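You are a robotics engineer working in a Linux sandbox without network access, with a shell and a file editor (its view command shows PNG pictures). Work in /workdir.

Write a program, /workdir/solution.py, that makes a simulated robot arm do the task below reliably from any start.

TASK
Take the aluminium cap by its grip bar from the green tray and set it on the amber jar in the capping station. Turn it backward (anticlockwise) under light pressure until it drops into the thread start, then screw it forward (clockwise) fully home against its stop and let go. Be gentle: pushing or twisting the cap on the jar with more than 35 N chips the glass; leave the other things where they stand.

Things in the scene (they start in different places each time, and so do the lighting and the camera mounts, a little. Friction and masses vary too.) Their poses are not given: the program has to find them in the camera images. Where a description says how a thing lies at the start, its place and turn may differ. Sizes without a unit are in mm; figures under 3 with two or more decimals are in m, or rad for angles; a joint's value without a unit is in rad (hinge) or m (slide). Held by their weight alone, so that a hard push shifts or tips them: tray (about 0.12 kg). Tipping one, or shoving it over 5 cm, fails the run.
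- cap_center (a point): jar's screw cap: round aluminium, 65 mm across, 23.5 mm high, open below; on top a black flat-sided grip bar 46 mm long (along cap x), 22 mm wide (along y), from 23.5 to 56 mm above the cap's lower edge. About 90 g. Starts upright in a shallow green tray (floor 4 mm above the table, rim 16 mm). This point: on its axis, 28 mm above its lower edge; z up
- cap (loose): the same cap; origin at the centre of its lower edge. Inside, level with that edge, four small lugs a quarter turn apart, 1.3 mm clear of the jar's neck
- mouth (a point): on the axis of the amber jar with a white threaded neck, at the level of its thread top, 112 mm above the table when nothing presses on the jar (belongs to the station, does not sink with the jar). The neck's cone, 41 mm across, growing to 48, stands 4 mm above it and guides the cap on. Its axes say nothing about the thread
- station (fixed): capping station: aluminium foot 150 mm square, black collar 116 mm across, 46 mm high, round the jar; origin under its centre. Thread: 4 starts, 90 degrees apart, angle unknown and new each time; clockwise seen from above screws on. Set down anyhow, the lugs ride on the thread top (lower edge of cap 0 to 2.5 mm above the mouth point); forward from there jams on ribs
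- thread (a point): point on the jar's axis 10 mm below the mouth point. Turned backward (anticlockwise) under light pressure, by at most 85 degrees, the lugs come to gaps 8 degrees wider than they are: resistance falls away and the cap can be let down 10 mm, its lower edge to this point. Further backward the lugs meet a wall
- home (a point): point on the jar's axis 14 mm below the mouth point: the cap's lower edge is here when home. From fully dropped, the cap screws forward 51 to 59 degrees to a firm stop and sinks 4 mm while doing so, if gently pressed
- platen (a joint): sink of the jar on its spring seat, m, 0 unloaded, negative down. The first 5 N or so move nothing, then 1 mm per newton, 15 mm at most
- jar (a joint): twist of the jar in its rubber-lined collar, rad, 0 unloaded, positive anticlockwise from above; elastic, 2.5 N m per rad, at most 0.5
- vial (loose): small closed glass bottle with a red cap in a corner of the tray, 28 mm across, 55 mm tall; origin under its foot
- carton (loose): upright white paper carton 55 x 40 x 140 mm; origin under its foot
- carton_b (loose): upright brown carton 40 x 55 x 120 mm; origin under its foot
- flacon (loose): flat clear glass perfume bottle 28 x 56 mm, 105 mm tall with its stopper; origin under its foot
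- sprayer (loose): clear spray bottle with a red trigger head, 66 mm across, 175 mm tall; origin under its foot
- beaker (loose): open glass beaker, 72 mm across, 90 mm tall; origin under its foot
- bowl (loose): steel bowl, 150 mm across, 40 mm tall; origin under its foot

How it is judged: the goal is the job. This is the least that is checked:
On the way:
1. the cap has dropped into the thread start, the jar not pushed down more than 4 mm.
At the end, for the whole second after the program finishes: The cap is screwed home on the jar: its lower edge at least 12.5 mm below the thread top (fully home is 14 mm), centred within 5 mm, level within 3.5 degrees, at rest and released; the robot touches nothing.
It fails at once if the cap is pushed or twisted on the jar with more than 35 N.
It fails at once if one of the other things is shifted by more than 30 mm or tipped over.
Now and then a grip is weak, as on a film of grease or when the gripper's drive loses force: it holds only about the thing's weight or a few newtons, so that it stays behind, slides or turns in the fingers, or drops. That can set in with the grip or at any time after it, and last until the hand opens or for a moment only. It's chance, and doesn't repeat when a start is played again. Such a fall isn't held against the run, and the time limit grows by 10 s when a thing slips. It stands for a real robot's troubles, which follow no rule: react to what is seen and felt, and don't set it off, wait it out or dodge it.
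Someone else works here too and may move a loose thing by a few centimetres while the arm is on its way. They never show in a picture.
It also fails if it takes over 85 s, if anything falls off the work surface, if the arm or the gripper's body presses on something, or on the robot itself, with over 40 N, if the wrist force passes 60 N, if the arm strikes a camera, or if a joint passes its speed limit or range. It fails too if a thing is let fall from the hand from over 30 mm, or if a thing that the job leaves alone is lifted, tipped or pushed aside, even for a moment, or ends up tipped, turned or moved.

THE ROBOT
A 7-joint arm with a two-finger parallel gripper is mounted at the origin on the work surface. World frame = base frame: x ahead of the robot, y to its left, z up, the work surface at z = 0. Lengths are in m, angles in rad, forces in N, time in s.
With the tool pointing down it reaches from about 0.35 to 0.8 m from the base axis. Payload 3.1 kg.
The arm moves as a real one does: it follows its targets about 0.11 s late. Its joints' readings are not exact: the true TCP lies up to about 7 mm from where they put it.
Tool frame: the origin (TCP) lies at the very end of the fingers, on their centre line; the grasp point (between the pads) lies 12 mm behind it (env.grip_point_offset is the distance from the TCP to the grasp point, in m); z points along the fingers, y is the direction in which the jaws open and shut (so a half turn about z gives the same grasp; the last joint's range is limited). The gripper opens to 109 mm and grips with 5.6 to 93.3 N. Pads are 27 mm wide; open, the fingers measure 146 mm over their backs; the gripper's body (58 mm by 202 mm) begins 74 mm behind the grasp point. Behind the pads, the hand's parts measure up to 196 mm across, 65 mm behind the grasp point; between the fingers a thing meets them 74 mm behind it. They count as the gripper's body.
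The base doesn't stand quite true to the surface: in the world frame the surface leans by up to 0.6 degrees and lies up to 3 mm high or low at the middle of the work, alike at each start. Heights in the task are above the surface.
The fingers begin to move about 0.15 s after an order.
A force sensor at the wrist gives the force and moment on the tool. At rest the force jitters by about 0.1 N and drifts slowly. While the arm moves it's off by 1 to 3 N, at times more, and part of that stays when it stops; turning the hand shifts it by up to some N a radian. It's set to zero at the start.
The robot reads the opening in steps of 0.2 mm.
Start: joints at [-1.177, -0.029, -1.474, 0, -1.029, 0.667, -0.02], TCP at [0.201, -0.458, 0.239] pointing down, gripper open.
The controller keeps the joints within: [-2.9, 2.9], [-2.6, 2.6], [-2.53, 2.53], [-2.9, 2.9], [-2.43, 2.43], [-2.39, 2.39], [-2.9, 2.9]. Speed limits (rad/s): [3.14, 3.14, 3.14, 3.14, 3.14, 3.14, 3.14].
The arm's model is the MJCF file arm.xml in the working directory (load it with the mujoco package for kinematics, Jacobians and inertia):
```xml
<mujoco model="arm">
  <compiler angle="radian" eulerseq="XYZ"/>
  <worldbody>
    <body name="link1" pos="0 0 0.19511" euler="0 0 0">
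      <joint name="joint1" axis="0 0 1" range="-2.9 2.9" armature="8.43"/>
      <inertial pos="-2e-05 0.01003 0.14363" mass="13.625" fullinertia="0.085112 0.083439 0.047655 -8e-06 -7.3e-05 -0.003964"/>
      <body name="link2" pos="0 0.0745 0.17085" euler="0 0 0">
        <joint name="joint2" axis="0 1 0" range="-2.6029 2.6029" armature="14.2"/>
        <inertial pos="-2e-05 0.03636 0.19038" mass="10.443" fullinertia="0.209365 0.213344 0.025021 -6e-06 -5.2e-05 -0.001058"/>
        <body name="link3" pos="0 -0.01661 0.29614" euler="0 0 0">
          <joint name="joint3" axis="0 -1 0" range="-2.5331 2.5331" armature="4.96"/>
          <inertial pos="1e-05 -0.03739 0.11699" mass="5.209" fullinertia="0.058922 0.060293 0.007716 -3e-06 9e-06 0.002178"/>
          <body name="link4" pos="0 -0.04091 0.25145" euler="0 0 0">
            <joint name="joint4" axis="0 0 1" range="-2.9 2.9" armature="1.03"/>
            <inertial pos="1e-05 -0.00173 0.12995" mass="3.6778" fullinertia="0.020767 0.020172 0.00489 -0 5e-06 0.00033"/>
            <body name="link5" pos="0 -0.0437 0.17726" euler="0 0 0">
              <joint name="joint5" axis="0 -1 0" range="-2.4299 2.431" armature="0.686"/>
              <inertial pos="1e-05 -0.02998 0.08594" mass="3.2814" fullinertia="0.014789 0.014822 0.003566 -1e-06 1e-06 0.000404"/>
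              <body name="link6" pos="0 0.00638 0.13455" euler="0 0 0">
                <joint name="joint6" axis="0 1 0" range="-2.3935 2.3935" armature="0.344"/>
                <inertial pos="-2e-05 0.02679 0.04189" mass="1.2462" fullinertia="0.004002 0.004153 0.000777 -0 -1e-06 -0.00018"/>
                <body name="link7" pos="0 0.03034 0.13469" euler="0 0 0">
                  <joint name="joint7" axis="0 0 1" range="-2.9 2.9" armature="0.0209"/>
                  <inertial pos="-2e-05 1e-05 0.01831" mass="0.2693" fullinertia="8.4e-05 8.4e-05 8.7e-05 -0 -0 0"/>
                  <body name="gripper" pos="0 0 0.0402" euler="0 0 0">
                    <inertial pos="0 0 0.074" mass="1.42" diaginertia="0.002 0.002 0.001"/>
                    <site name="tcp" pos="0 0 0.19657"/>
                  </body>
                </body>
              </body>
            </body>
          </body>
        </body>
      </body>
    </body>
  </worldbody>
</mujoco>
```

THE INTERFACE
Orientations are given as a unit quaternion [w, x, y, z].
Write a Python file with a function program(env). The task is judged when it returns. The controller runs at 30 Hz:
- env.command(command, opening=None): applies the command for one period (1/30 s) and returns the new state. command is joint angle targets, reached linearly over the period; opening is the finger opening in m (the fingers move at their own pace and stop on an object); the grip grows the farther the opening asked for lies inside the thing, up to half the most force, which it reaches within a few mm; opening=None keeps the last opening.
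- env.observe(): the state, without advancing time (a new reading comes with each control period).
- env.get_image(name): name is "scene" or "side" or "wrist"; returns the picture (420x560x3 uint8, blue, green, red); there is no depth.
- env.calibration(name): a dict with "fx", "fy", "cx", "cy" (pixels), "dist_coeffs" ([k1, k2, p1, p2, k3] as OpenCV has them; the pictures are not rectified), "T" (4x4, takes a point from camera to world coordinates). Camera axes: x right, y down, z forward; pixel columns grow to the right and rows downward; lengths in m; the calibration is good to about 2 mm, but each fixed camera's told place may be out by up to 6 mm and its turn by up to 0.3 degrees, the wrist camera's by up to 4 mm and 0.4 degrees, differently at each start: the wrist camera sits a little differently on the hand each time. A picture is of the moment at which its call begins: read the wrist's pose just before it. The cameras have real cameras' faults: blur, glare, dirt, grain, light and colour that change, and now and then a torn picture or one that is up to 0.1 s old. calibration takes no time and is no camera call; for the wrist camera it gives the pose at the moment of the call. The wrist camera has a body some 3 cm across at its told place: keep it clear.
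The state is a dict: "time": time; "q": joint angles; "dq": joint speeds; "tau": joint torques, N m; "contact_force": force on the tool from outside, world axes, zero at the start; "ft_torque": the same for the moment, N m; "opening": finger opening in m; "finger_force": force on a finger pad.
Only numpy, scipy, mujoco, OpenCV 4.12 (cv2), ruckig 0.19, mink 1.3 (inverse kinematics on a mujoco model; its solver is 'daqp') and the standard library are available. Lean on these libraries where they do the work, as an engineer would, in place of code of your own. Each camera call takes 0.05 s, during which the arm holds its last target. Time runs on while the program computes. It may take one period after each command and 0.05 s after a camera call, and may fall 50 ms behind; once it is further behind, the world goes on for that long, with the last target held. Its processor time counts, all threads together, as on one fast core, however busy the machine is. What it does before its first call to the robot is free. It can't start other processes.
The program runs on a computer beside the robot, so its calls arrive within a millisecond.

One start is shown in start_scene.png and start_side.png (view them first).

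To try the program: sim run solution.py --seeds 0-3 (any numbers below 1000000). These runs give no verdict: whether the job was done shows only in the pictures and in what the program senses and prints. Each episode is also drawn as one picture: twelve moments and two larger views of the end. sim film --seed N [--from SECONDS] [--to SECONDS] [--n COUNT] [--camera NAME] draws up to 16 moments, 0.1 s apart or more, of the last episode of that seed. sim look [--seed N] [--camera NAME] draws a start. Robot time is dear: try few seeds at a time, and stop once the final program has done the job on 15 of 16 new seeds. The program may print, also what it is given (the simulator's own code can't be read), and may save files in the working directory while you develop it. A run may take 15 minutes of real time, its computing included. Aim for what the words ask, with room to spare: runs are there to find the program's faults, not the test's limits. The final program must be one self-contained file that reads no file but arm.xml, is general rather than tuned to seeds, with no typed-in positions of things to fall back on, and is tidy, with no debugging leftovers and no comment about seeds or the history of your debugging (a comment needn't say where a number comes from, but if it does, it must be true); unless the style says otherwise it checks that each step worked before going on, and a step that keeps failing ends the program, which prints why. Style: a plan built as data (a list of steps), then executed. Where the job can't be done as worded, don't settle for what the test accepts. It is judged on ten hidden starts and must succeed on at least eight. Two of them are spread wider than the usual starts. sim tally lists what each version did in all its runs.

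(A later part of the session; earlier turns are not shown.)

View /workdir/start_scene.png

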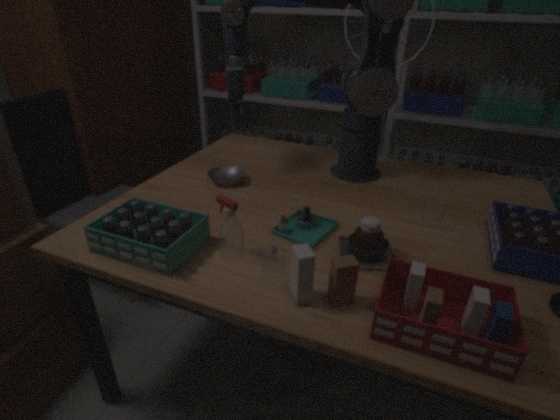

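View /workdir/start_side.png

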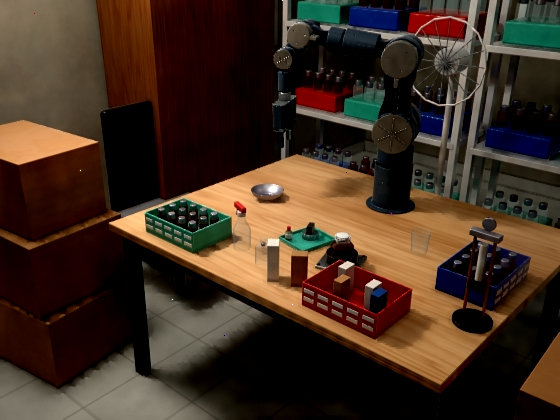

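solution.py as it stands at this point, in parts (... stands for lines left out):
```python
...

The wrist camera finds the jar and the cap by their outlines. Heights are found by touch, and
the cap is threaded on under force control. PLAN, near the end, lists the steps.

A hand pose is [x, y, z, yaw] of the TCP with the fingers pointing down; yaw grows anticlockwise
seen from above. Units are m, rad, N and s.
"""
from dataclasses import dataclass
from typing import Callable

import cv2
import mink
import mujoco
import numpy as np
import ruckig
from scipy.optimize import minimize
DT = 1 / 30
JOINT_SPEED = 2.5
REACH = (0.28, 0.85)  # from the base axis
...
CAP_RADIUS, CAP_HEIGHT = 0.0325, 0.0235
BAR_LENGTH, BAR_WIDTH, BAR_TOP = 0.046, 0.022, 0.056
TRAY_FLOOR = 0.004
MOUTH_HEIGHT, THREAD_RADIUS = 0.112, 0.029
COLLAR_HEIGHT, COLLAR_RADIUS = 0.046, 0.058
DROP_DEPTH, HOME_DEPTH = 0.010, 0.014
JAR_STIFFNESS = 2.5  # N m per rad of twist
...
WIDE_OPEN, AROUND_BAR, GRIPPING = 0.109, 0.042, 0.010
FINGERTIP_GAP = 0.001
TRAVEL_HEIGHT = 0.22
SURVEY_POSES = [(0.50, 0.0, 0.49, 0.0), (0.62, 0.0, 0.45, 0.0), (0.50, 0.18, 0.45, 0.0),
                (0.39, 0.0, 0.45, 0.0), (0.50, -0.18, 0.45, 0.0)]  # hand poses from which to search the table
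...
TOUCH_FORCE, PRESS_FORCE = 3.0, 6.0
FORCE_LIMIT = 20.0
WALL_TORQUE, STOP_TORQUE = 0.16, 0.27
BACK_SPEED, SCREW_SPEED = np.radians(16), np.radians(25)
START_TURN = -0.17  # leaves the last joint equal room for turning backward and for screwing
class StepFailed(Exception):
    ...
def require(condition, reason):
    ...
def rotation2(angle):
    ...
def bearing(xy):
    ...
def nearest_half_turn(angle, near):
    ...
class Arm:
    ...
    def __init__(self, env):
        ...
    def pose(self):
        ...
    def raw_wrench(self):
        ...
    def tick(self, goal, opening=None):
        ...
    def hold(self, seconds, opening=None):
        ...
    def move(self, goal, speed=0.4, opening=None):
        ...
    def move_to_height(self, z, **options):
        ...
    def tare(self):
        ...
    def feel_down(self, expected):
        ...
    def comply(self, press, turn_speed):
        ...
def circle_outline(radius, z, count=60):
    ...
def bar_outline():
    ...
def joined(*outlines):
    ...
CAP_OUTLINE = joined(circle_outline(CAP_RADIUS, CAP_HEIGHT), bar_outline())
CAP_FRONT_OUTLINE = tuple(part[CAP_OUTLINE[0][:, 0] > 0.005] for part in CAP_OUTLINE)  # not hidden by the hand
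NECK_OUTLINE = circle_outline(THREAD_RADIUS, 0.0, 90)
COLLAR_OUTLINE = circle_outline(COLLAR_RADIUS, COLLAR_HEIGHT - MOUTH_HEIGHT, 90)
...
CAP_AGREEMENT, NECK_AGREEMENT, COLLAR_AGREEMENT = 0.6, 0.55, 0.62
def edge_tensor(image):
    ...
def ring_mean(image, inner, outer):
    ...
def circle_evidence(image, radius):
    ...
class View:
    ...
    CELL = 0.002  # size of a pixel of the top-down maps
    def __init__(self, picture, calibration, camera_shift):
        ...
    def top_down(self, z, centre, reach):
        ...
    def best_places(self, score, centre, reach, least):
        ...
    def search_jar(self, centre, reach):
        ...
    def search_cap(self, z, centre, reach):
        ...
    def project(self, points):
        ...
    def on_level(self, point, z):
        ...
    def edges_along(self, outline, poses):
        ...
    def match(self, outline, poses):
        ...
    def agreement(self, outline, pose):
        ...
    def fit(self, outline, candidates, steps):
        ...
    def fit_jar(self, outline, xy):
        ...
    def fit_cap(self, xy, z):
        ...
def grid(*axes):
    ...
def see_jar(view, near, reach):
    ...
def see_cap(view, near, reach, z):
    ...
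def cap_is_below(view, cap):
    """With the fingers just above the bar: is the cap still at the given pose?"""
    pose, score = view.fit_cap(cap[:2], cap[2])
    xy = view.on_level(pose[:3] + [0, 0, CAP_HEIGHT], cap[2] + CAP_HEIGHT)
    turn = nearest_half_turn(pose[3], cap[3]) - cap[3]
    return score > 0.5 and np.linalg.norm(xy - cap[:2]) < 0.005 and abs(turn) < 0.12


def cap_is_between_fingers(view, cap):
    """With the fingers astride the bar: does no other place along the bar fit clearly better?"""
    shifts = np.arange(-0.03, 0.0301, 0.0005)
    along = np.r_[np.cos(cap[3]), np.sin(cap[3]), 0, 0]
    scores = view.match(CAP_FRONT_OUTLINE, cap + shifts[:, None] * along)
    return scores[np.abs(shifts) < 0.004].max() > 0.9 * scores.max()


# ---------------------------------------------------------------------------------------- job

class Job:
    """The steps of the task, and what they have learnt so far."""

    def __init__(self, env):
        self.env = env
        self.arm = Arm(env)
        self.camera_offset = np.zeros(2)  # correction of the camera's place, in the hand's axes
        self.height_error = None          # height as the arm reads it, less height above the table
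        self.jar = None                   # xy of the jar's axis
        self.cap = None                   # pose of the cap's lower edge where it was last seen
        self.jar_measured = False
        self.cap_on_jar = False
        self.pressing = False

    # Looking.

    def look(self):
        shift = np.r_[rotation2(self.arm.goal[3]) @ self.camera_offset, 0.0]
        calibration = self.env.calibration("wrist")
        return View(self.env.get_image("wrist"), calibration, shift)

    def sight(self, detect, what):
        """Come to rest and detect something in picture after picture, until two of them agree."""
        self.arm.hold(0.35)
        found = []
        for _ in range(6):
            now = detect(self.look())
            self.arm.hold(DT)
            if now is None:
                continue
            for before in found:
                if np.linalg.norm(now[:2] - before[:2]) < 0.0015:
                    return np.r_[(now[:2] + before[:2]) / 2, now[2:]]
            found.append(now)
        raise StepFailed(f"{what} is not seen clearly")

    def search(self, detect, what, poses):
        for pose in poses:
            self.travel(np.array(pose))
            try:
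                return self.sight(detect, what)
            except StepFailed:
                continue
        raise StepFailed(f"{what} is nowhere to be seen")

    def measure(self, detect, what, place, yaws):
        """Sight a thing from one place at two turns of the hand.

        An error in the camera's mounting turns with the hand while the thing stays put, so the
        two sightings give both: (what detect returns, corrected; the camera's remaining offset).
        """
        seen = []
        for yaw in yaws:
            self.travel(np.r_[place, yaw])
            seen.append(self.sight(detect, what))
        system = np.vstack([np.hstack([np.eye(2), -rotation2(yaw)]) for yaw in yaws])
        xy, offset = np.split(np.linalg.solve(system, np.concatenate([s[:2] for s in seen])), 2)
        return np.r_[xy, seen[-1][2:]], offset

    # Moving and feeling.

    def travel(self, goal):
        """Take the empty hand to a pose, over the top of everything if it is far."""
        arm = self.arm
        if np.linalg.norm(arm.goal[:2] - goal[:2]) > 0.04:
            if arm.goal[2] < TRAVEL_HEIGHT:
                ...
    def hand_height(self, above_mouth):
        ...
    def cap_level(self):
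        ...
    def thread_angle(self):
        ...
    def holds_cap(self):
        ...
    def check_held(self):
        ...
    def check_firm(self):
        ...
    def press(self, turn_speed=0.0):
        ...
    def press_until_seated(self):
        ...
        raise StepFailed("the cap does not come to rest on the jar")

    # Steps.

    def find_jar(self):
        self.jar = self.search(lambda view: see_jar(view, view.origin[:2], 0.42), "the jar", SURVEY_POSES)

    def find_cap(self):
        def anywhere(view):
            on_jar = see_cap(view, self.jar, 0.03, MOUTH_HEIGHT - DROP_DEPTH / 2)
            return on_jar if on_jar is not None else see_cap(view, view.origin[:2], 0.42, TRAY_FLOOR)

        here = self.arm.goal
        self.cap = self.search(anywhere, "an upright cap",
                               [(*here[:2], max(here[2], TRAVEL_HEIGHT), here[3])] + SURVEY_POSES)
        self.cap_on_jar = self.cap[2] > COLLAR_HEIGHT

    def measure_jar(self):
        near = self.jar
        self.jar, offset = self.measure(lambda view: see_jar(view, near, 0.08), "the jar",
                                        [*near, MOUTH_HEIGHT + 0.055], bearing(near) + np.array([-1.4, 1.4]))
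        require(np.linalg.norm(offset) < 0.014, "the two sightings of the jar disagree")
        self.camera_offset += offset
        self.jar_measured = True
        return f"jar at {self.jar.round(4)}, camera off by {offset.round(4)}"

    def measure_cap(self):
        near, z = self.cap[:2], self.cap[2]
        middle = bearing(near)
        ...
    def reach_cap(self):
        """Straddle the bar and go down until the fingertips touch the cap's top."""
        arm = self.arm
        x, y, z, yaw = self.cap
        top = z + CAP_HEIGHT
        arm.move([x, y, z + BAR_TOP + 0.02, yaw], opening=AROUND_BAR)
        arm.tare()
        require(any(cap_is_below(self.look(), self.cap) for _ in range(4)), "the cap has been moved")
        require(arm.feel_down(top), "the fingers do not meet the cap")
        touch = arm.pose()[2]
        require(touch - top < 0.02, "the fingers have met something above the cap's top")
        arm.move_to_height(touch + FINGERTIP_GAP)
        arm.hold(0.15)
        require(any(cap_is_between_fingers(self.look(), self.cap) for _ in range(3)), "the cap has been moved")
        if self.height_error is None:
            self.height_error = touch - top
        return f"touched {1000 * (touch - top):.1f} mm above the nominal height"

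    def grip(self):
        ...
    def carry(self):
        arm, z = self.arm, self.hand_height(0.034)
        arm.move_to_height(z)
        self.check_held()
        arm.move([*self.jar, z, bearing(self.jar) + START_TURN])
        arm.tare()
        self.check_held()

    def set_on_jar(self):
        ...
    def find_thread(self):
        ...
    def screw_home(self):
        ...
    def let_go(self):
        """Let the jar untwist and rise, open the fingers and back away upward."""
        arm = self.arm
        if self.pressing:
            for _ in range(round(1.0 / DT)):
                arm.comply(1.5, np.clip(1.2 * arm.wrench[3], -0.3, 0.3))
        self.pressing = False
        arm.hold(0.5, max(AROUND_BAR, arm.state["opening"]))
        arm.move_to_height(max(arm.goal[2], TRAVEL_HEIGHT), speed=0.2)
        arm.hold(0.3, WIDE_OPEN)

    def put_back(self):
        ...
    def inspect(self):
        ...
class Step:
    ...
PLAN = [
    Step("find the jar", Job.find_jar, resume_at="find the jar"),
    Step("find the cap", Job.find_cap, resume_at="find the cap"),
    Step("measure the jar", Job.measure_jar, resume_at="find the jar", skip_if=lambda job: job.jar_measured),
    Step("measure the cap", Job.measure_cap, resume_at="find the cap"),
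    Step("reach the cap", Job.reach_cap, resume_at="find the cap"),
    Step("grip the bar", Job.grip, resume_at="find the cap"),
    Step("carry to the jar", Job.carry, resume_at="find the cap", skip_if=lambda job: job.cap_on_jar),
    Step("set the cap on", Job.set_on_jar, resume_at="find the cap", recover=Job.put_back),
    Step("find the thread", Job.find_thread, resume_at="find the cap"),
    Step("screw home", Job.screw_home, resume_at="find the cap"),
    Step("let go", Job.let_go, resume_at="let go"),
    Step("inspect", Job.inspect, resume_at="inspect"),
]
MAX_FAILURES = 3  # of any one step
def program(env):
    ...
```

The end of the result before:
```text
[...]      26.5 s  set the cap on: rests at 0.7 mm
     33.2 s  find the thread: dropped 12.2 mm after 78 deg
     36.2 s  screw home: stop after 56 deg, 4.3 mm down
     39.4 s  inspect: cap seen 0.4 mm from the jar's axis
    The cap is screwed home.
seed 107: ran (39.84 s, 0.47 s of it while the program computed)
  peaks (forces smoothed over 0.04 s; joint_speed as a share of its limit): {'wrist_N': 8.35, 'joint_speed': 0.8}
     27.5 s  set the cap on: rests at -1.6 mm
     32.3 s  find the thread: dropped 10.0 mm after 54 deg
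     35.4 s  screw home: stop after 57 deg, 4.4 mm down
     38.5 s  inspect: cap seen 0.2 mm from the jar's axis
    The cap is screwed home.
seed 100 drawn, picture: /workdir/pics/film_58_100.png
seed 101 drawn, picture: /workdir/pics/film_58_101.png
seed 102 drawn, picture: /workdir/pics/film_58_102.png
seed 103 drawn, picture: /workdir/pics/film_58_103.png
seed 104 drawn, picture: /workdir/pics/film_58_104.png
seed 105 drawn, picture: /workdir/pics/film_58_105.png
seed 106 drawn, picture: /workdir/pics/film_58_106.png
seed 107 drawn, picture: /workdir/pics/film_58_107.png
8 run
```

```bash
cd /workdir; mv dev/r_*.pk dev/old/; dev/go 104 | grep -e key -e FAIL -e 'measure'; cat > dev/t7.py <<'E'
import sys;sys.path.insert(0,'.')
from solution import *
import pickle,glob
np.set_printoptions(precision=3,suppress=True,linewidth=170)
r=[]
for f in sorted(glob.glob('dev/r_*.pk'))+sorted(glob.glob('dev/old/r_*.pk')):
    L,im=pickle.load(open(f,'rb'));n=0
    for t,c,i,l in im:
        if not(l[3]<.04 and l[13]>.04): continue
        if i.ndim<3:i=cv2.imdecode(i,1)
        v=View(i,c,0);n+=1
        if n>1:break
        cap=np.r_[l[1:3],.004,l[4]];sh=np.arange(-0.03, 0.0301, 0.0005);al=np.r_[np.cos(cap[3]), np.sin(cap[3]), 0, 0];ac=np.r_[-al[1],al[0],0,0]
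        o=[]
        for zs in ([0],[0,.003,.006,.009]):
            sc=np.max([v.match(CAP_FRONT_OUTLINE,cap+sh[:,None]*al+y*ac+[0,0,z,0]) for y in np.arange(-.004,.0041,.001) for z in zs],0);m=np.abs(sh)<.007
            o+=[round(float(x),3) for x in(sh[sc.argmax()],sc[m].max(),sc[~m].max())]
        print(f[-16:-3],o)
        if len(r)<3:
            I=cv2.resize(i,None,fx=3,fy=3,interpolation=cv2.INTER_CUBIC);P=CAP_FRONT_OUTLINE[0].copy();P[:,:2]=P[:,:2]@rotation2(cap[3]).T
            for u in v.project(P+cap[:3]): cv2.circle(I,tuple((u*3+1).astype(int)),1,(0,0,255),-1)
            r.append(I[450:950,650:1250])
cv2.imwrite('dev/m.png',np.hstack(r))
E
python dev/t7.py
```

View /workdir/dev/m.png

```text
    key 1.5316_0.2740
      8.0 s  measure the jar: jar at [0.5438 0.2723], camera off by [ 0.0043 -0.0008]
     13.6 s  measure the cap: cap at [ 0.5933 -0.0034  0.004  -1.0109]
     18.3 s  reach the cap FAILED: the cap has been moved
     21.2 s  measure the jar: not needed
     26.0 s  measure the cap: cap at [ 0.5928 -0.0035  0.004  -1.0678]
     30.7 s  reach the cap FAILED: the cap has been moved
     33.6 s  measure the jar: not needed
     38.4 s  measure the cap: cap at [ 0.592  -0.0035  0.004  -1.0142]
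1.5316_0.2740 [0.003, 0.515, 0.486, 0.003, 0.515, 0.486]
1.4984_0.2405 [-0.002, 0.779, 0.45, -0.002, 0.779, 0.507]
1.5011_0.2718 [-0.004, 0.654, 0.557, -0.004, 0.654, 0.557]
1.5012_0.2780 [0.001, 0.633, 0.496, 0.002, 0.649, 0.512]
1.5032_0.2465 [-0.003, 0.598, 0.487, -0.003, 0.617, 0.494]
1.5045_0.2576 [-0.004, 0.611, 0.384, -0.002, 0.644, 0.385]
1.5056_0.2380 [0.0, 0.664, 0.485, 0.001, 0.668, 0.485]
1.5061_0.2519 [-0.002, 0.679, 0.422, -0.001, 0.682, 0.422]
1.5062_0.2330 [-0.001, 0.559, 0.419, -0.0, 0.56, 0.419]
1.5069_0.2362 [-0.003, 0.74, 0.481, -0.003, 0.74, 0.516]
1.5075_0.2626 [-0.003, 0.698, 0.415, -0.002, 0.704, 0.426]
1.5107_0.2454 [0.002, 0.596, 0.542, 0.004, 0.63, 0.546]
1.5107_0.2475 [0.001, 0.486, 0.447, 0.003, 0.538, 0.447]
1.5107_0.2618 [-0.004, 0.651, 0.47, -0.003, 0.651, 0.485]
1.5109_0.2634 [-0.0, 0.647, 0.432, 0.001, 0.712, 0.432]
1.5118_0.2647 [-0.002, 0.666, 0.498, -0.002, 0.666, 0.498]
1.5118_0.2694 [-0.003, 0.697, 0.476, -0.001, 0.705, 0.487]
1.5148_0.2432 [-0.005, 0.518, 0.385, -0.005, 0.518, 0.385]
1.5166_0.2425 [-0.002, 0.714, 0.442, -0.001, 0.719, 0.442]
1.5166_0.2611 [-0.005, 0.509, 0.428, -0.002, 0.535, 0.428]
1.5167_0.2738 [-0.002, 0.635, 0.458, -0.001, 0.636, 0.517]
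1.5173_0.2425 [0.001, 0.645, 0.597, 0.002, 0.689, 0.597]
1.5180_0.2538 [0.002, 0.699, 0.45, 0.002, 0.699, 0.455]
1.5205_0.2735 [0.001, 0.717, 0.526, 0.001, 0.724, 0.534]
1.5206_0.2717 [0.002, 0.8, 0.582, 0.002, 0.8, 0.589]
1.5217_0.2552 [-0.003, 0.599, 0.408, -0.0, 0.613, 0.408]
1.5229_0.2484 [-0.002, 0.714, 0.527, -0.001, 0.727, 0.547]
1.5231_0.2714 [-0.001, 0.674, 0.423, -0.001, 0.674, 0.432]
1.5237_0.2638 [-0.004, 0.614, 0.473, -0.003, 0.62, 0.492]
1.5285_0.2543 [-0.005, 0.678, 0.463, -0.005, 0.678, 0.463]
1.5285_0.2588 [-0.002, 0.728, 0.477, 0.001, 0.745, 0.487]
1.5330_0.2516 [-0.002, 0.731, 0.501, -0.001, 0.735, 0.505]
1.5330_0.2543 [-0.002, 0.608, 0.549, 0.001, 0.623, 0.598]
1.5333_0.2461 [-0.003, 0.646, 0.58, -0.002, 0.66, 0.607]
1.5374_0.2569 [-0.002, 0.654, 0.437, -0.001, 0.706, 0.454]
```

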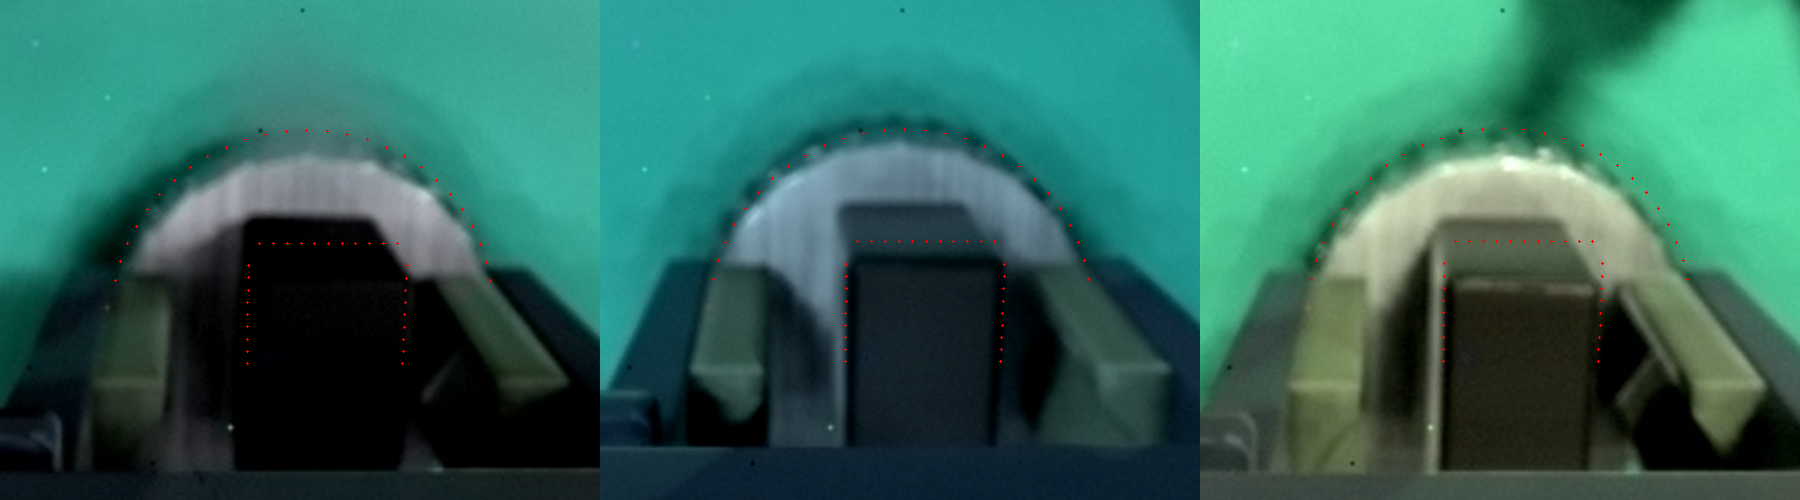

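```bash
cd /workdir; python - <<'E'
s=open('solution.py').read()
def rep(a,b):
    global s
    assert s.count(a)==1,(s.count(a),a); s=s.replace(a,b)
rep("np.abs(shifts) < 0.004","np.abs(shifts) < 0.01")
rep("shifts = np.arange(-0.03, 0.0301, 0.0005)","shifts = np.arange(-0.04, 0.0401, 0.0005)")
rep("does no other place along the bar fit clearly better?","does no place over 10 mm along the bar fit clearly better?")
rep("abs(turn) < 0.12","abs(turn) < 0.2")
rep('''require(any(cap_is_below(self.look(), self.cap) for _ in range(4)), "the cap has been moved")''',"self.check_unmoved(cap_is_below)")
rep('''require(any(cap_is_between_fingers(self.look(), self.cap) for _ in range(3)), "the cap has been moved")''',"self.check_unmoved(cap_is_between_fingers)")
rep('''    # Moving and feeling.
''','''    def check_unmoved(self, is_there):
        """A close look, which shadows can fool: measuring the cap again at the same place overrules it."""
        if self.doubted is not None and np.linalg.norm(self.doubted - self.cap[:2]) < 0.003:
            return
        if not any(is_there(self.look(), self.cap) for _ in range(4)):
            self.doubted = self.cap[:2]
            raise StepFailed("the cap seems to have been moved")

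    # Moving and feeling.
''')
rep("        self.jar_measured = False\n","        self.doubted = None               # xy at which a close look last missed the cap\n        self.jar_measured = False\n")
open('solution.py','w').write(s)
E
sim run solution.py --seeds 104 | grep -v -e ': done' -e printed -e 'measure the' -e touched; sim run solution.py --seeds 200-207 | tee dev/f2.txt | grep -v -e ': done' -e printed -e 'measure the' -e touched
```

```text
seed 104: ran (35.64 s, 0.54 s of it while the program computed)
  peaks (forces smoothed over 0.04 s; joint_speed as a share of its limit): {'wrist_N': 8.38, 'joint_speed': 0.8}
     26.8 s  set the cap on: rests at -11.1 mm
     27.8 s  find the thread: dropped -0.0 mm after 10 deg
     31.2 s  screw home: stop after 60 deg, 4.1 mm down
     34.3 s  inspect: cap seen 0.4 mm from the jar's axis
    The cap is screwed home.
seed 104 drawn, picture: /workdir/pics/film_60_104.png
1 run
seed 200: ran (36.83 s, 0.47 s of it while the program computed)
  peaks (forces smoothed over 0.04 s; joint_speed as a share of its limit): {'wrist_N': 8.98, 'joint_speed': 0.8}
     26.1 s  set the cap on: rests at -1.2 mm
     29.3 s  find the thread: dropped 10.1 mm after 27 deg
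     32.4 s  screw home: stop after 57 deg, 4.1 mm down
     35.5 s  inspect: cap seen 0.6 mm from the jar's axis
    The cap is screwed home.
seed 201: ran (40.54 s, 0.51 s of it while the program computed)
  peaks (forces smoothed over 0.04 s; joint_speed as a share of its limit): {'wrist_N': 9.46, 'joint_speed': 0.76}
     26.7 s  set the cap on: rests at 0.3 mm
     33.1 s  find the thread: dropped 12.5 mm after 74 deg
     36.1 s  screw home: stop after 55 deg, 4.3 mm down
     39.2 s  inspect: cap seen 0.5 mm from the jar's axis
    The cap is screwed home.
seed 202: ran (35.56 s, 0.49 s of it while the program computed)
  peaks (forces smoothed over 0.04 s; joint_speed as a share of its limit): {'wrist_N': 7.36, 'joint_speed': 0.81}
     25.5 s  set the cap on: rests at -1.6 mm
     28.2 s  find the thread: dropped 10.1 mm after 18 deg
     31.1 s  screw home: stop after 55 deg, 4.0 mm down
     34.3 s  inspect: cap seen 0.2 mm from the jar's axis
    The cap is screwed home.
seed 203: ran (36.81 s, 0.51 s of it while the program computed)
  peaks (forces smoothed over 0.04 s; joint_speed as a share of its limit): {'wrist_N': 11.31, 'joint_speed': 0.79}
     26.6 s  set the cap on: rests at -2.3 mm
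     29.4 s  find the thread: dropped 9.7 mm after 20 deg
     32.4 s  screw home: stop after 55 deg, 4.7 mm down
     35.5 s  inspect: cap seen 0.1 mm from the jar's axis
    The cap is screwed home.
seed 204: ran (39.03 s, 0.56 s of it while the program computed)
  peaks (forces smoothed over 0.04 s; joint_speed as a share of its limit): {'wrist_N': 8.24, 'joint_speed': 0.8}
     27.5 s  set the cap on: rests at -1.7 mm
     31.5 s  find the thread: dropped 10.0 mm after 42 deg
     34.6 s  screw home: stop after 58 deg, 4.1 mm down
     37.7 s  inspect: cap seen 0.8 mm from the jar's axis
    The cap is screwed home.
seed 205: ran (36.28 s, 0.57 s of it while the program computed)
  peaks (forces smoothed over 0.04 s; joint_speed as a share of its limit): {'wrist_N': 8.3, 'joint_speed': 0.79}
     27.8 s  set the cap on: rests at -9.1 mm
     28.4 s  find the thread: dropped -0.0 mm after 5 deg
     31.8 s  screw home: stop after 60 deg, 3.8 mm down
     35.0 s  inspect: cap seen 0.7 mm from the jar's axis
    The cap is screwed home.
seed 206: ran (37.2 s, 0.5 s of it while the program computed)
  peaks (forces smoothed over 0.04 s; joint_speed as a share of its limit): {'wrist_N': 8.06, 'joint_speed': 0.76}
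     25.8 s  set the cap on: rests at -2.2 mm
     29.7 s  find the thread: dropped 9.8 mm after 39 deg
     32.7 s  screw home: stop after 55 deg, 4.2 mm down
     35.9 s  inspect: cap seen 0.4 mm from the jar's axis
    The cap is screwed home.
seed 207: ran (36.48 s, 0.41 s of it while the program computed)
  peaks (forces smoothed over 0.04 s; joint_speed as a share of its limit): {'wrist_N': 9.77, 'joint_speed': 0.81}
     26.8 s  set the cap on: rests at -1.6 mm
     29.0 s  find the thread: dropped 10.0 mm after 12 deg
     32.0 s  screw home: stop after 56 deg, 4.2 mm down
     35.2 s  inspect: cap seen 0.2 mm from the jar's axis
    The cap is screwed home.
seed 200 drawn, picture: /workdir/pics/film_68_200.png
seed 201 drawn, picture: /workdir/pics/film_68_201.png
seed 202 drawn, picture: /workdir/pics/film_68_202.png
seed 203 drawn, picture: /workdir/pics/film_68_203.png
seed 204 drawn, picture: /workdir/pics/film_68_204.png
seed 205 drawn, picture: /workdir/pics/film_68_205.png
seed 206 drawn, picture: /workdir/pics/film_68_206.png
seed 207 drawn, picture: /workdir/pics/film_68_207.png
8 run
```

```bash
cd /workdir; grep -A14 '^seed 205: ran' dev/f2.txt | grep -e measure -e touched; sim run solution.py --seeds 208-215 | tee dev/f3.txt | grep -v -e ': done' -e printed -e 'measure the' -e touched; python - <<'E'
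import cv2,glob,numpy as np
r=[]
for s in range(200,216):
    f=glob.glob('pics/film_*_%d.png'%s)[0];I=cv2.imread(f)[675:];t=np.hstack([cv2.resize(I[110:340,190:440],(216,200)),I[170:370,800:1070]]);cv2.putText(t,str(s),(3,15),0,.5,(0,255,255));r.append(t)
cv2.imwrite('dev/m.png',np.vstack([np.hstack(r[i:i+4]) for i in range(0,16,4)]))
E
sim tally solution.py
```

View /workdir/dev/m.png

```text
      8.0 s  measure the jar: jar at [0.6627 0.0746], camera off by [-0.0013 -0.0016]
     14.6 s  measure the cap: cap at [ 0.5158 -0.2208  0.004   0.0211]
     19.2 s  reach the cap: touched 5.9 mm above the nominal height
seed 208: ran (38.2 s, 0.6 s of it while the program computed)
  peaks (forces smoothed over 0.04 s; joint_speed as a share of its limit): {'wrist_N': 8.82, 'joint_speed': 0.8}
     26.0 s  set the cap on: rests at -1.4 mm
     30.7 s  find the thread: dropped 10.0 mm after 50 deg
     33.8 s  screw home: stop after 58 deg, 4.2 mm down
     36.9 s  inspect: cap seen 0.5 mm from the jar's axis
    The cap is screwed home.
seed 209: ran (39.49 s, 0.62 s of it while the program computed)
  peaks (forces smoothed over 0.04 s; joint_speed as a share of its limit): {'wrist_N': 9.06, 'joint_speed': 0.8}
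     26.6 s  set the cap on: rests at -1.9 mm
     32.0 s  find the thread: dropped 10.0 mm after 63 deg
     35.1 s  screw home: stop after 57 deg, 4.4 mm down
     38.2 s  inspect: cap seen 0.9 mm from the jar's axis
    The cap is screwed home.
seed 210: ran (40.94 s, 0.51 s of it while the program computed)
  peaks (forces smoothed over 0.04 s; joint_speed as a share of its limit): {'wrist_N': 8.38, 'joint_speed': 0.8}
     26.4 s  set the cap on: rests at -0.0 mm
     33.5 s  find the thread: dropped 12.0 mm after 84 deg
     36.5 s  screw home: stop after 55 deg, 4.1 mm down
     39.6 s  inspect: cap seen 0.2 mm from the jar's axis
    The cap is screwed home.
seed 211: ran (42.46 s, 1.81 s of it while the program computed)
  peaks (forces smoothed over 0.04 s; joint_speed as a share of its limit): {'wrist_N': 8.03, 'joint_speed': 0.8}
     32.5 s  set the cap on: rests at -1.7 mm
     35.0 s  find the thread: dropped 10.1 mm after 15 deg
     38.0 s  screw home: stop after 55 deg, 3.9 mm down
     41.2 s  inspect: cap seen 0.5 mm from the jar's axis
    The cap is screwed home.
seed 212: ran (40.55 s, 0.42 s of it while the program computed)
  peaks (forces smoothed over 0.04 s; joint_speed as a share of its limit): {'wrist_N': 7.98, 'joint_speed': 0.8}
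     26.7 s  set the cap on: rests at 0.7 mm
     33.1 s  find the thread: dropped 12.7 mm after 72 deg
     36.1 s  screw home: stop after 56 deg, 3.9 mm down
     39.2 s  inspect: cap seen 1.0 mm from the jar's axis
    The cap is screwed home.
seed 213: ran (35.82 s, 0.55 s of it while the program computed)
  peaks (forces smoothed over 0.04 s; joint_speed as a share of its limit): {'wrist_N': 8.25, 'joint_speed': 0.8}
     25.7 s  set the cap on: rests at -2.1 mm
     28.1 s  find the thread: dropped 10.2 mm after 15 deg
     31.4 s  screw home: stop after 60 deg, 3.9 mm down
     34.5 s  inspect: cap seen 0.3 mm from the jar's axis
    The cap is screwed home.
seed 214: ran (37.4 s, 0.53 s of it while the program computed)
  peaks (forces smoothed over 0.04 s; joint_speed as a share of its limit): {'wrist_N': 8.41, 'joint_speed': 0.81}
     25.7 s  set the cap on: rests at -0.9 mm
     30.0 s  find the thread: dropped 9.9 mm after 44 deg
     33.0 s  screw home: stop after 55 deg, 4.2 mm down
     36.1 s  inspect: cap seen 0.5 mm from the jar's axis
    The cap is screwed home.
seed 215: ran (36.93 s, 0.69 s of it while the program computed)
  peaks (forces smoothed over 0.04 s; joint_speed as a share of its limit): {'wrist_N': 8.53, 'joint_speed': 0.8}
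     28.1 s  set the cap on: rests at -12.1 mm
     29.0 s  find the thread: dropped -0.0 mm after 8 deg
     32.4 s  screw home: stop after 61 deg, 4.2 mm down
     35.6 s  inspect: cap seen 1.8 mm from the jar's axis
    The cap is screwed home.
seed 208 drawn, picture: /workdir/pics/film_76_208.png
seed 209 drawn, picture: /workdir/pics/film_76_209.png
seed 210 drawn, picture: /workdir/pics/film_76_210.png
seed 211 drawn, picture: /workdir/pics/film_76_211.png
seed 212 drawn, picture: /workdir/pics/film_76_212.png
seed 213 drawn, picture: /workdir/pics/film_76_213.png
seed 214 drawn, picture: /workdir/pics/film_76_214.png
seed 215 drawn, picture: /workdir/pics/film_76_215.png
8 run
versions 1-9: 41 runs
version 10, dev/logged.py: 1 runs, on seeds 30; peak wrist force 9 N, highest fall 0 mm, largest shift of a thing to be left alone 0 mm
version 11, dev/logged.py: 1 runs, on seeds 31; peak wrist force 9 N, highest fall 0 mm, largest shift of a thing to be left alone 0 mm
version 12, dev/logged.py: 1 runs, on seeds 32; peak wrist force 8 N, highest fall 0 mm, largest shift of a thing to be left alone 0 mm
version 13, dev/logged.py: 1 runs, on seeds 33; peak wrist force 8 N, highest fall 20 mm, largest shift of a thing to be left alone 0 mm
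version 14, dev/logged.py: 1 runs, on seeds 28; peak wrist force 8 N, highest fall 0 mm, largest shift of a thing to be left alone 0 mm
version 15, dev/logged.py: 1 runs, on seeds 31; peak wrist force 9 N, highest fall 0 mm, largest shift of a thing to be left alone 0 mm
version 16, dev/logged.py: 1 runs, on seeds 33; peak wrist force 8 N, highest fall 12 mm, largest shift of a thing to be left alone 0 mm
version 17, dev/logged.py: 1 runs, on seeds 34; peak wrist force 9 N, highest fall 0 mm, largest shift of a thing to be left alone 0 mm
version 18, dev/logged.py: 1 runs, on seeds 35; peak wrist force 8 N, highest fall 0 mm, largest shift of a thing to be left alone 0 mm
version 19, solution.py: 8 runs, on seeds 100-107; peak wrist force 10 N, highest fall 0 mm, largest shift of a thing to be left alone 0 mm
version 20, dev/logged.py: 1 runs, on seeds 104; peak wrist force 8 N, highest fall 0 mm, largest shift of a thing to be left alone 0 mm
version 21, solution.py as it stands: 17 runs, on seeds 104,200-215; peak wrist force 11 N, highest fall 0 mm, largest shift of a thing to be left alone 0 mm
```

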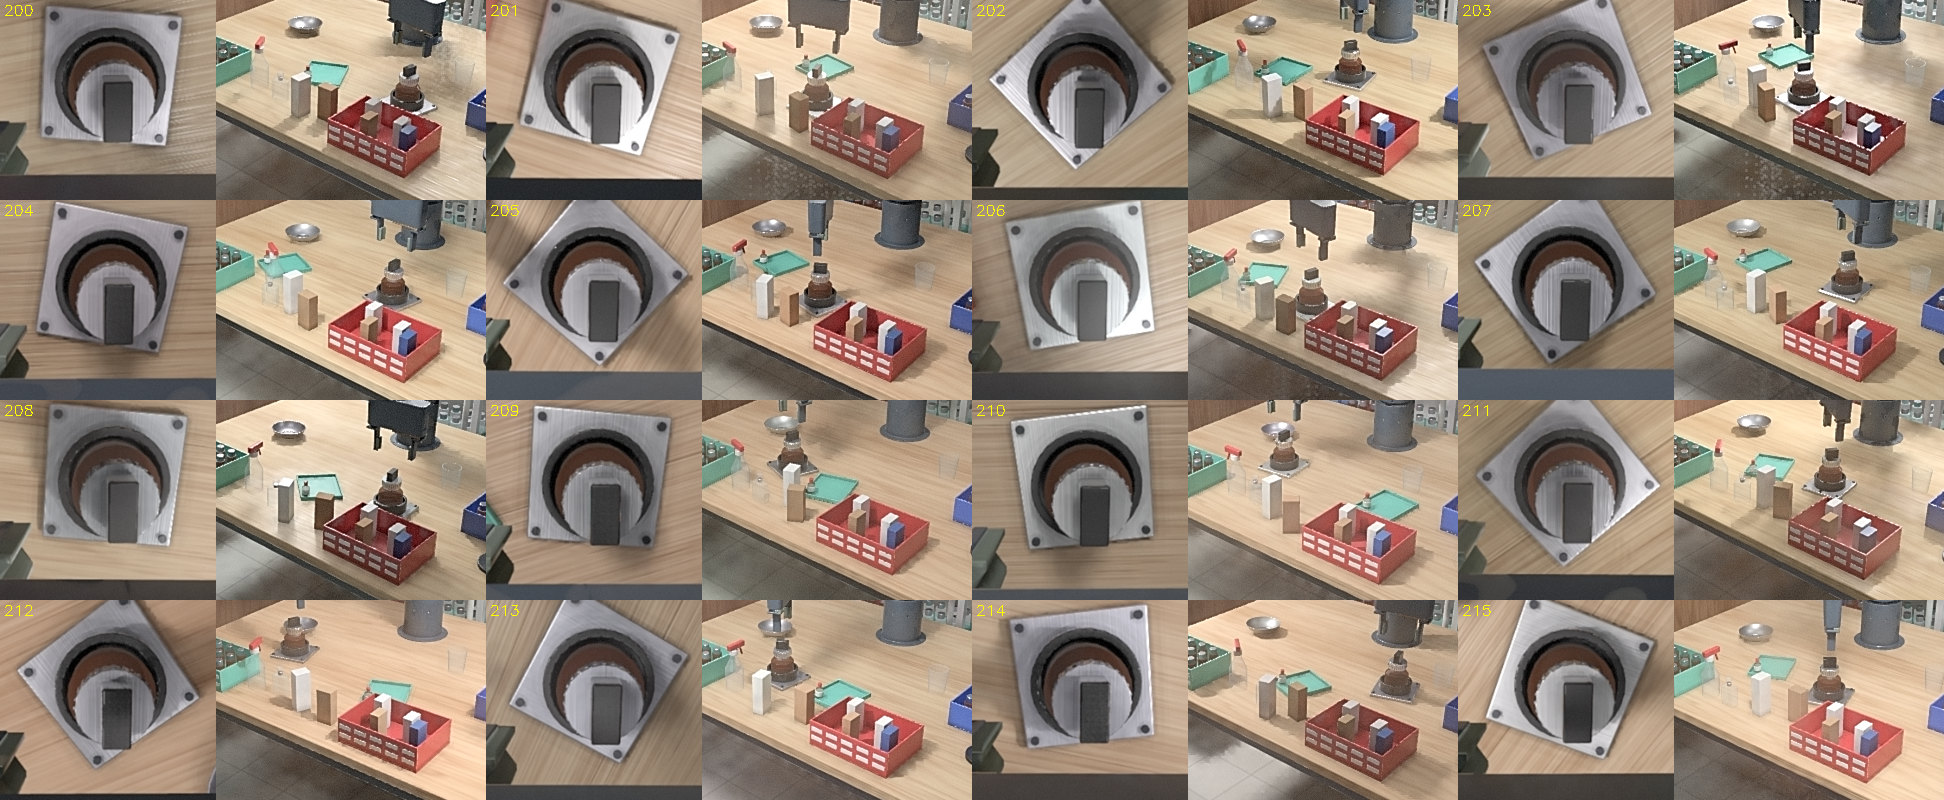

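```bash
cd /workdir; grep -c FAILED dev/f2.txt dev/f3.txt; grep -A15 '^seed 211: ran' dev/f3.txt; sim tally | head -12 | cut -c1-220
```

```text
dev/f2.txt:0
dev/f3.txt:1
seed 211: ran (42.46 s, 1.81 s of it while the program computed)
  peaks (forces smoothed over 0.04 s; joint_speed as a share of its limit): {'wrist_N': 8.03, 'joint_speed': 0.8}
  printed:
      2.2 s  find the jar: done
      3.0 s  find the cap: done
      8.0 s  measure the jar: jar at [0.5191 0.1175], camera off by [-0.     -0.0004]
      9.8 s  measure the cap FAILED: the cap is not seen clearly
     15.0 s  find the cap: done
     15.0 s  measure the jar: not needed
     20.4 s  measure the cap: cap at [ 0.5534 -0.1412  0.004  -0.5242]
     24.9 s  reach the cap: touched 5.7 mm above the nominal height
     25.8 s  grip the bar: done
     28.5 s  carry to the jar: done
     32.5 s  set the cap on: rests at -1.7 mm
     35.0 s  find the thread: dropped 10.1 mm after 15 deg
     38.0 s  screw home: stop after 55 deg, 3.9 mm down
versions 1-9: 41 runs
version 10, dev/logged.py: 1 runs, on seeds 30; peak wrist force 9 N, highest fall 0 mm, largest shift of a thing to be left alone 0 mm
version 11, dev/logged.py: 1 runs, on seeds 31; peak wrist force 9 N, highest fall 0 mm, largest shift of a thing to be left alone 0 mm
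version 12, dev/logged.py: 1 runs, on seeds 32; peak wrist force 8 N, highest fall 0 mm, largest shift of a thing to be left alone 0 mm
version 13, dev/logged.py: 1 runs, on seeds 33; peak wrist force 8 N, highest fall 20 mm, largest shift of a thing to be left alone 0 mm
version 14, dev/logged.py: 1 runs, on seeds 28; peak wrist force 8 N, highest fall 0 mm, largest shift of a thing to be left alone 0 mm
version 15, dev/logged.py: 1 runs, on seeds 31; peak wrist force 9 N, highest fall 0 mm, largest shift of a thing to be left alone 0 mm
version 16, dev/logged.py: 1 runs, on seeds 33; peak wrist force 8 N, highest fall 12 mm, largest shift of a thing to be left alone 0 mm
version 17, dev/logged.py: 1 runs, on seeds 34; peak wrist force 9 N, highest fall 0 mm, largest shift of a thing to be left alone 0 mm
version 18, dev/logged.py: 1 runs, on seeds 35; peak wrist force 8 N, highest fall 0 mm, largest shift of a thing to be left alone 0 mm
version 19, solution.py: 8 runs, on seeds 100-107; peak wrist force 10 N, highest fall 0 mm, largest shift of a thing to be left alone 0 mm
version 20, dev/logged.py: 1 runs, on seeds 104; peak wrist force 8 N, highest fall 0 mm, largest shift of a thing to be left alone 0 mm
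```

```bash
cd /workdir; cat > dev/t8.py <<'E'
import sys;sys.path.insert(0,'.')
from solution import *
import pickle,glob
far=[];near=[]
for f in glob.glob('dev/r_*.pk')+glob.glob('dev/old/r_*.pk'):
    L,im=pickle.load(open(f,'rb'))
    for t,c,i,l in im[:1]+[x for x in im if .16<x[3][3]<.17 and x[0]<9][:1]:
        if i.ndim<3:i=cv2.imdecode(i,1)
        v=View(i,c,0);j=see_jar(v,v.origin[:2],.42 if l[3]>.3 else .15)
        if j is not None:(far if l[3]>.3 else near).append(max(v.fit_cap(p,.107)[1] for p in [j,*v.search_cap(.107,j,.03)]))
print(np.sort(far)[-8:].round(2),np.sort(near)[-8:].round(2))
E
python dev/t8.py
python - <<'E'
s=open('solution.py').read()
def rep(a,b):
    global s
    assert s.count(a)==1,(s.count(a),a); s=s.replace(a,b)
i=s.index("    def find_cap");j=s.index("    def measure_jar")
s=s[:i]+'''    def find_cap(self):
        """Look on the jar if the cap has been brought there, and otherwise on the table.

        The jar is looked at from close by only: from afar its bare neck can pass for the cap.
        """
        self.cap_on_jar = False
        if self.cap_brought:
            with suppress(StepFailed):
                self.cap = self.search(lambda view: see_cap(view, self.jar, 0.03, MOUTH_HEIGHT - DROP_DEPTH / 2),
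                                       "the cap", [(*self.jar, TRAVEL_HEIGHT, self.arm.goal[3])])
                self.cap_on_jar = True
                return
        here = self.arm.goal
        self.cap = self.search(lambda view: see_cap(view, view.origin[:2], 0.42, TRAY_FLOOR), "an upright cap",
                               [(*here[:2], max(here[2], TRAVEL_HEIGHT), here[3])] + SURVEY_POSES)

'''+s[j:]
rep('''            try:
                return self.sight(detect, what)
            except StepFailed:
                continue
''','''            with suppress(StepFailed):
                return self.sight(detect, what)
''')
rep("from dataclasses","from contextlib import suppress\nfrom dataclasses")
rep("        self.cap_on_jar = False\n        self.pressing = False\n","        self.cap_brought = False          # the hand has carried the cap to the jar\n        self.cap_on_jar = False           # the cap was last seen on the jar\n        self.pressing = False\n")
rep("START_TURN])\n        arm.tare()\n","START_TURN])\n        self.cap_brought = True\n        arm.tare()\n")
rep("            self.pressing = False\n            arm.move_to_height(self.hand","            self.pressing = self.cap_brought = False\n            arm.move_to_height(self.hand")
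open('solution.py','w').write(s)
E
for x in weakscrew:36 slid:37; do m=${x%:*}; (echo; echo "MODE='$m'"; sed 's/1.5,.0216/1.0,.0222/' dev/inj_base.txt) > dev/inj.txt; echo == $m; dev/go ${x#*:} dev/inj.txt | grep -e ^seed -e FAIL -e INJ -e home -e Giv -e Error; done
sim run solution.py --seeds 300-307 | tee dev/f4.txt | grep -e ': ran' -e stopped -e FAIL -e ' home' -e Giv -e rests -e dropped
```

```text
[0.53 0.55 0.55 0.55 0.56 0.57 0.6  0.62] [0.47 0.49 0.49 0.5  0.5  0.51 0.52 0.57]
== weakscrew
seed 36: ran (58.0 s, 0.83 s of it while the program computed)
    INJECT weakscrew
     30.6 s  screw home FAILED: the grip is weak
     53.6 s  screw home: stop after 61 deg, 4.4 mm down
    The cap is screwed home.
seed 36 drawn, picture: /workdir/pics/film_77_36.png
== slid
seed 37: ran (59.8 s, 0.9 s of it while the program computed)
    INJECT slid
     24.6 s  set the cap on FAILED: the cap rests 15 mm too high: slid in the fingers or off centre
     55.4 s  screw home: stop after 55 deg, 4.1 mm down
    The cap is screwed home.
seed 37 drawn, picture: /workdir/pics/film_78_37.png
seed 300: ran (39.58 s, 0.45 s of it while the program computed)
     26.6 s  set the cap on: rests at -1.8 mm
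     32.2 s  find the thread: dropped 10.2 mm after 64 deg
     35.1 s  screw home: stop after 55 deg, 4.1 mm down
    The cap is screwed home.
seed 301: ran (36.14 s, 0.56 s of it while the program computed)
     27.1 s  set the cap on: rests at -12.6 mm
     28.3 s  find the thread: dropped -0.0 mm after 13 deg
     31.7 s  screw home: stop after 61 deg, 4.2 mm down
    The cap is screwed home.
seed 302: ran (36.69 s, 0.36 s of it while the program computed)
     26.3 s  set the cap on: rests at -1.8 mm
     29.2 s  find the thread: dropped 10.0 mm after 23 deg
     32.3 s  screw home: stop after 57 deg, 4.3 mm down
    The cap is screwed home.
seed 303: ran (38.83 s, 0.3 s of it while the program computed)
     26.2 s  set the cap on: rests at -1.7 mm
     31.4 s  find the thread: dropped 10.2 mm after 61 deg
     34.4 s  screw home: stop after 55 deg, 4.1 mm down
    The cap is screwed home.
seed 304: ran (35.55 s, 0.35 s of it while the program computed)
     26.9 s  set the cap on: rests at -12.0 mm
     27.7 s  find the thread: dropped 0.1 mm after 6 deg
     31.1 s  screw home: stop after 61 deg, 3.7 mm down
    The cap is screwed home.
seed 305: ran (35.46 s, 0.29 s of it while the program computed)
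     26.1 s  set the cap on: rests at -2.1 mm
     28.0 s  find the thread: dropped 10.0 mm after 8 deg
     31.0 s  screw home: stop after 56 deg, 4.1 mm down
    The cap is screwed home.
seed 306: ran (37.94 s, 0.44 s of it while the program computed)
     26.8 s  set the cap on: rests at -2.7 mm
     30.4 s  find the thread: dropped 10.0 mm after 34 deg
     33.4 s  screw home: stop after 57 deg, 4.2 mm down
    The cap is screwed home.
seed 307: ran (38.24 s, 0.44 s of it while the program computed)
     27.2 s  set the cap on: rests at -2.4 mm
     30.6 s  find the thread: dropped 9.9 mm after 32 deg
     33.8 s  screw home: stop after 59 deg, 4.2 mm down
    The cap is screwed home.
```

```bash
cd /workdir; sim run solution.py --seeds 308-315 | tee dev/f5.txt | grep -e ': ran' -e stopped -e FAIL -e ' home' -e Giv -e rests -e dropped; grep -h inspect dev/f4.txt dev/f5.txt | awk '{print $6}' | sort | tail -1; sim tally solution.py | tail -1; python - <<'E'
import cv2,glob,numpy as np
r=[]
for s in range(300,316):
    f=glob.glob('pics/film_*_%d.png'%s)[0];I=cv2.imread(f)[675:];t=np.hstack([cv2.resize(I[110:340,190:440],(216,200)),I[170:370,800:1070]]);cv2.putText(t,str(s),(3,15),0,.5,(0,255,255));r.append(t)
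cv2.imwrite('dev/m.png',np.vstack([np.hstack(r[i:i+4]) for i in range(0,16,4)]))
E
grep -n -i -e seed -e 'print(' -e 'open(' solution.py
```

View /workdir/dev/m.png

```text
seed 308: ran (39.95 s, 0.42 s of it while the program computed)
     25.6 s  set the cap on: rests at 0.5 mm
     32.5 s  find the thread: dropped 12.4 mm after 82 deg
     35.5 s  screw home: stop after 55 deg, 4.1 mm down
    The cap is screwed home.
seed 309: ran (37.88 s, 0.42 s of it while the program computed)
     25.9 s  set the cap on: rests at -1.8 mm
     30.4 s  find the thread: dropped 10.3 mm after 49 deg
     33.5 s  screw home: stop after 55 deg, 4.1 mm down
    The cap is screwed home.
seed 310: ran (35.9 s, 0.4 s of it while the program computed)
     26.1 s  set the cap on: rests at -1.6 mm
     28.5 s  find the thread: dropped 9.9 mm after 15 deg
     31.5 s  screw home: stop after 56 deg, 4.0 mm down
    The cap is screwed home.
seed 311: ran (40.43 s, 0.49 s of it while the program computed)
     25.9 s  set the cap on: rests at -0.0 mm
     33.0 s  find the thread: dropped 11.9 mm after 83 deg
     36.0 s  screw home: stop after 55 deg, 4.1 mm down
    The cap is screwed home.
seed 312: ran (39.29 s, 0.46 s of it while the program computed)
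     25.3 s  set the cap on: rests at 0.7 mm
     31.9 s  find the thread: dropped 12.3 mm after 76 deg
     34.9 s  screw home: stop after 56 deg, 4.2 mm down
    The cap is screwed home.
seed 313: ran (36.36 s, 0.56 s of it while the program computed)
     27.5 s  set the cap on: rests at -11.5 mm
     28.5 s  find the thread: dropped -0.1 mm after 11 deg
     31.9 s  screw home: stop after 60 deg, 4.1 mm down
    The cap is screwed home.
seed 314: ran (39.44 s, 0.54 s of it while the program computed)
     26.8 s  set the cap on: rests at -1.8 mm
     32.0 s  find the thread: dropped 10.0 mm after 60 deg
     35.0 s  screw home: stop after 55 deg, 4.6 mm down
    The cap is screwed home.
seed 315: ran (37.87 s, 0.4 s of it while the program computed)
     26.4 s  set the cap on: rests at -1.2 mm
     30.5 s  find the thread: dropped 10.0 mm after 41 deg
     33.4 s  screw home: stop after 55 deg, 4.2 mm down
    The cap is screwed home.
1.3
version 24, solution.py as it stands: 16 runs, on seeds 300-315; peak wrist force 10 N, highest fall 0 mm, largest shift of a thing to be left alone 0 mm
665:            print(f"{job.arm.state['time']:5.1f} s  {step.name}: {report or 'done'}")
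668:            print(f"{job.arm.state['time']:5.1f} s  {step.name} FAILED: {reason}")
672:                print(f"Giving up: '{step.name}' failed {MAX_FAILURES} times; the last time, {reason}.")
675:    print("The cap is screwed home.")
```

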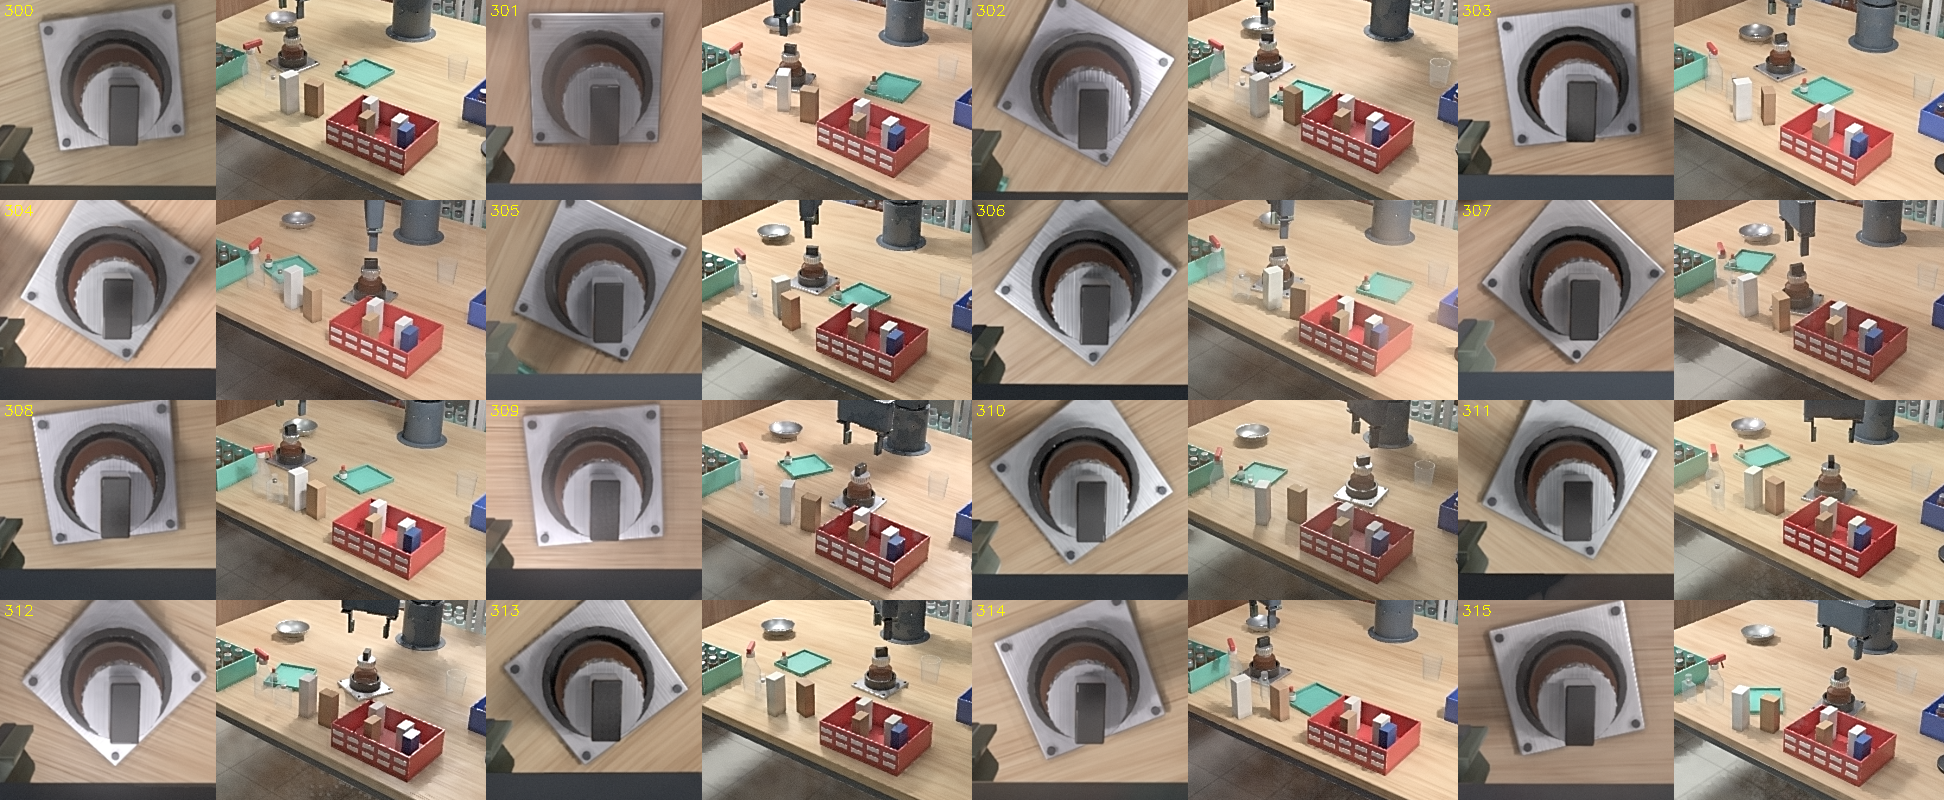

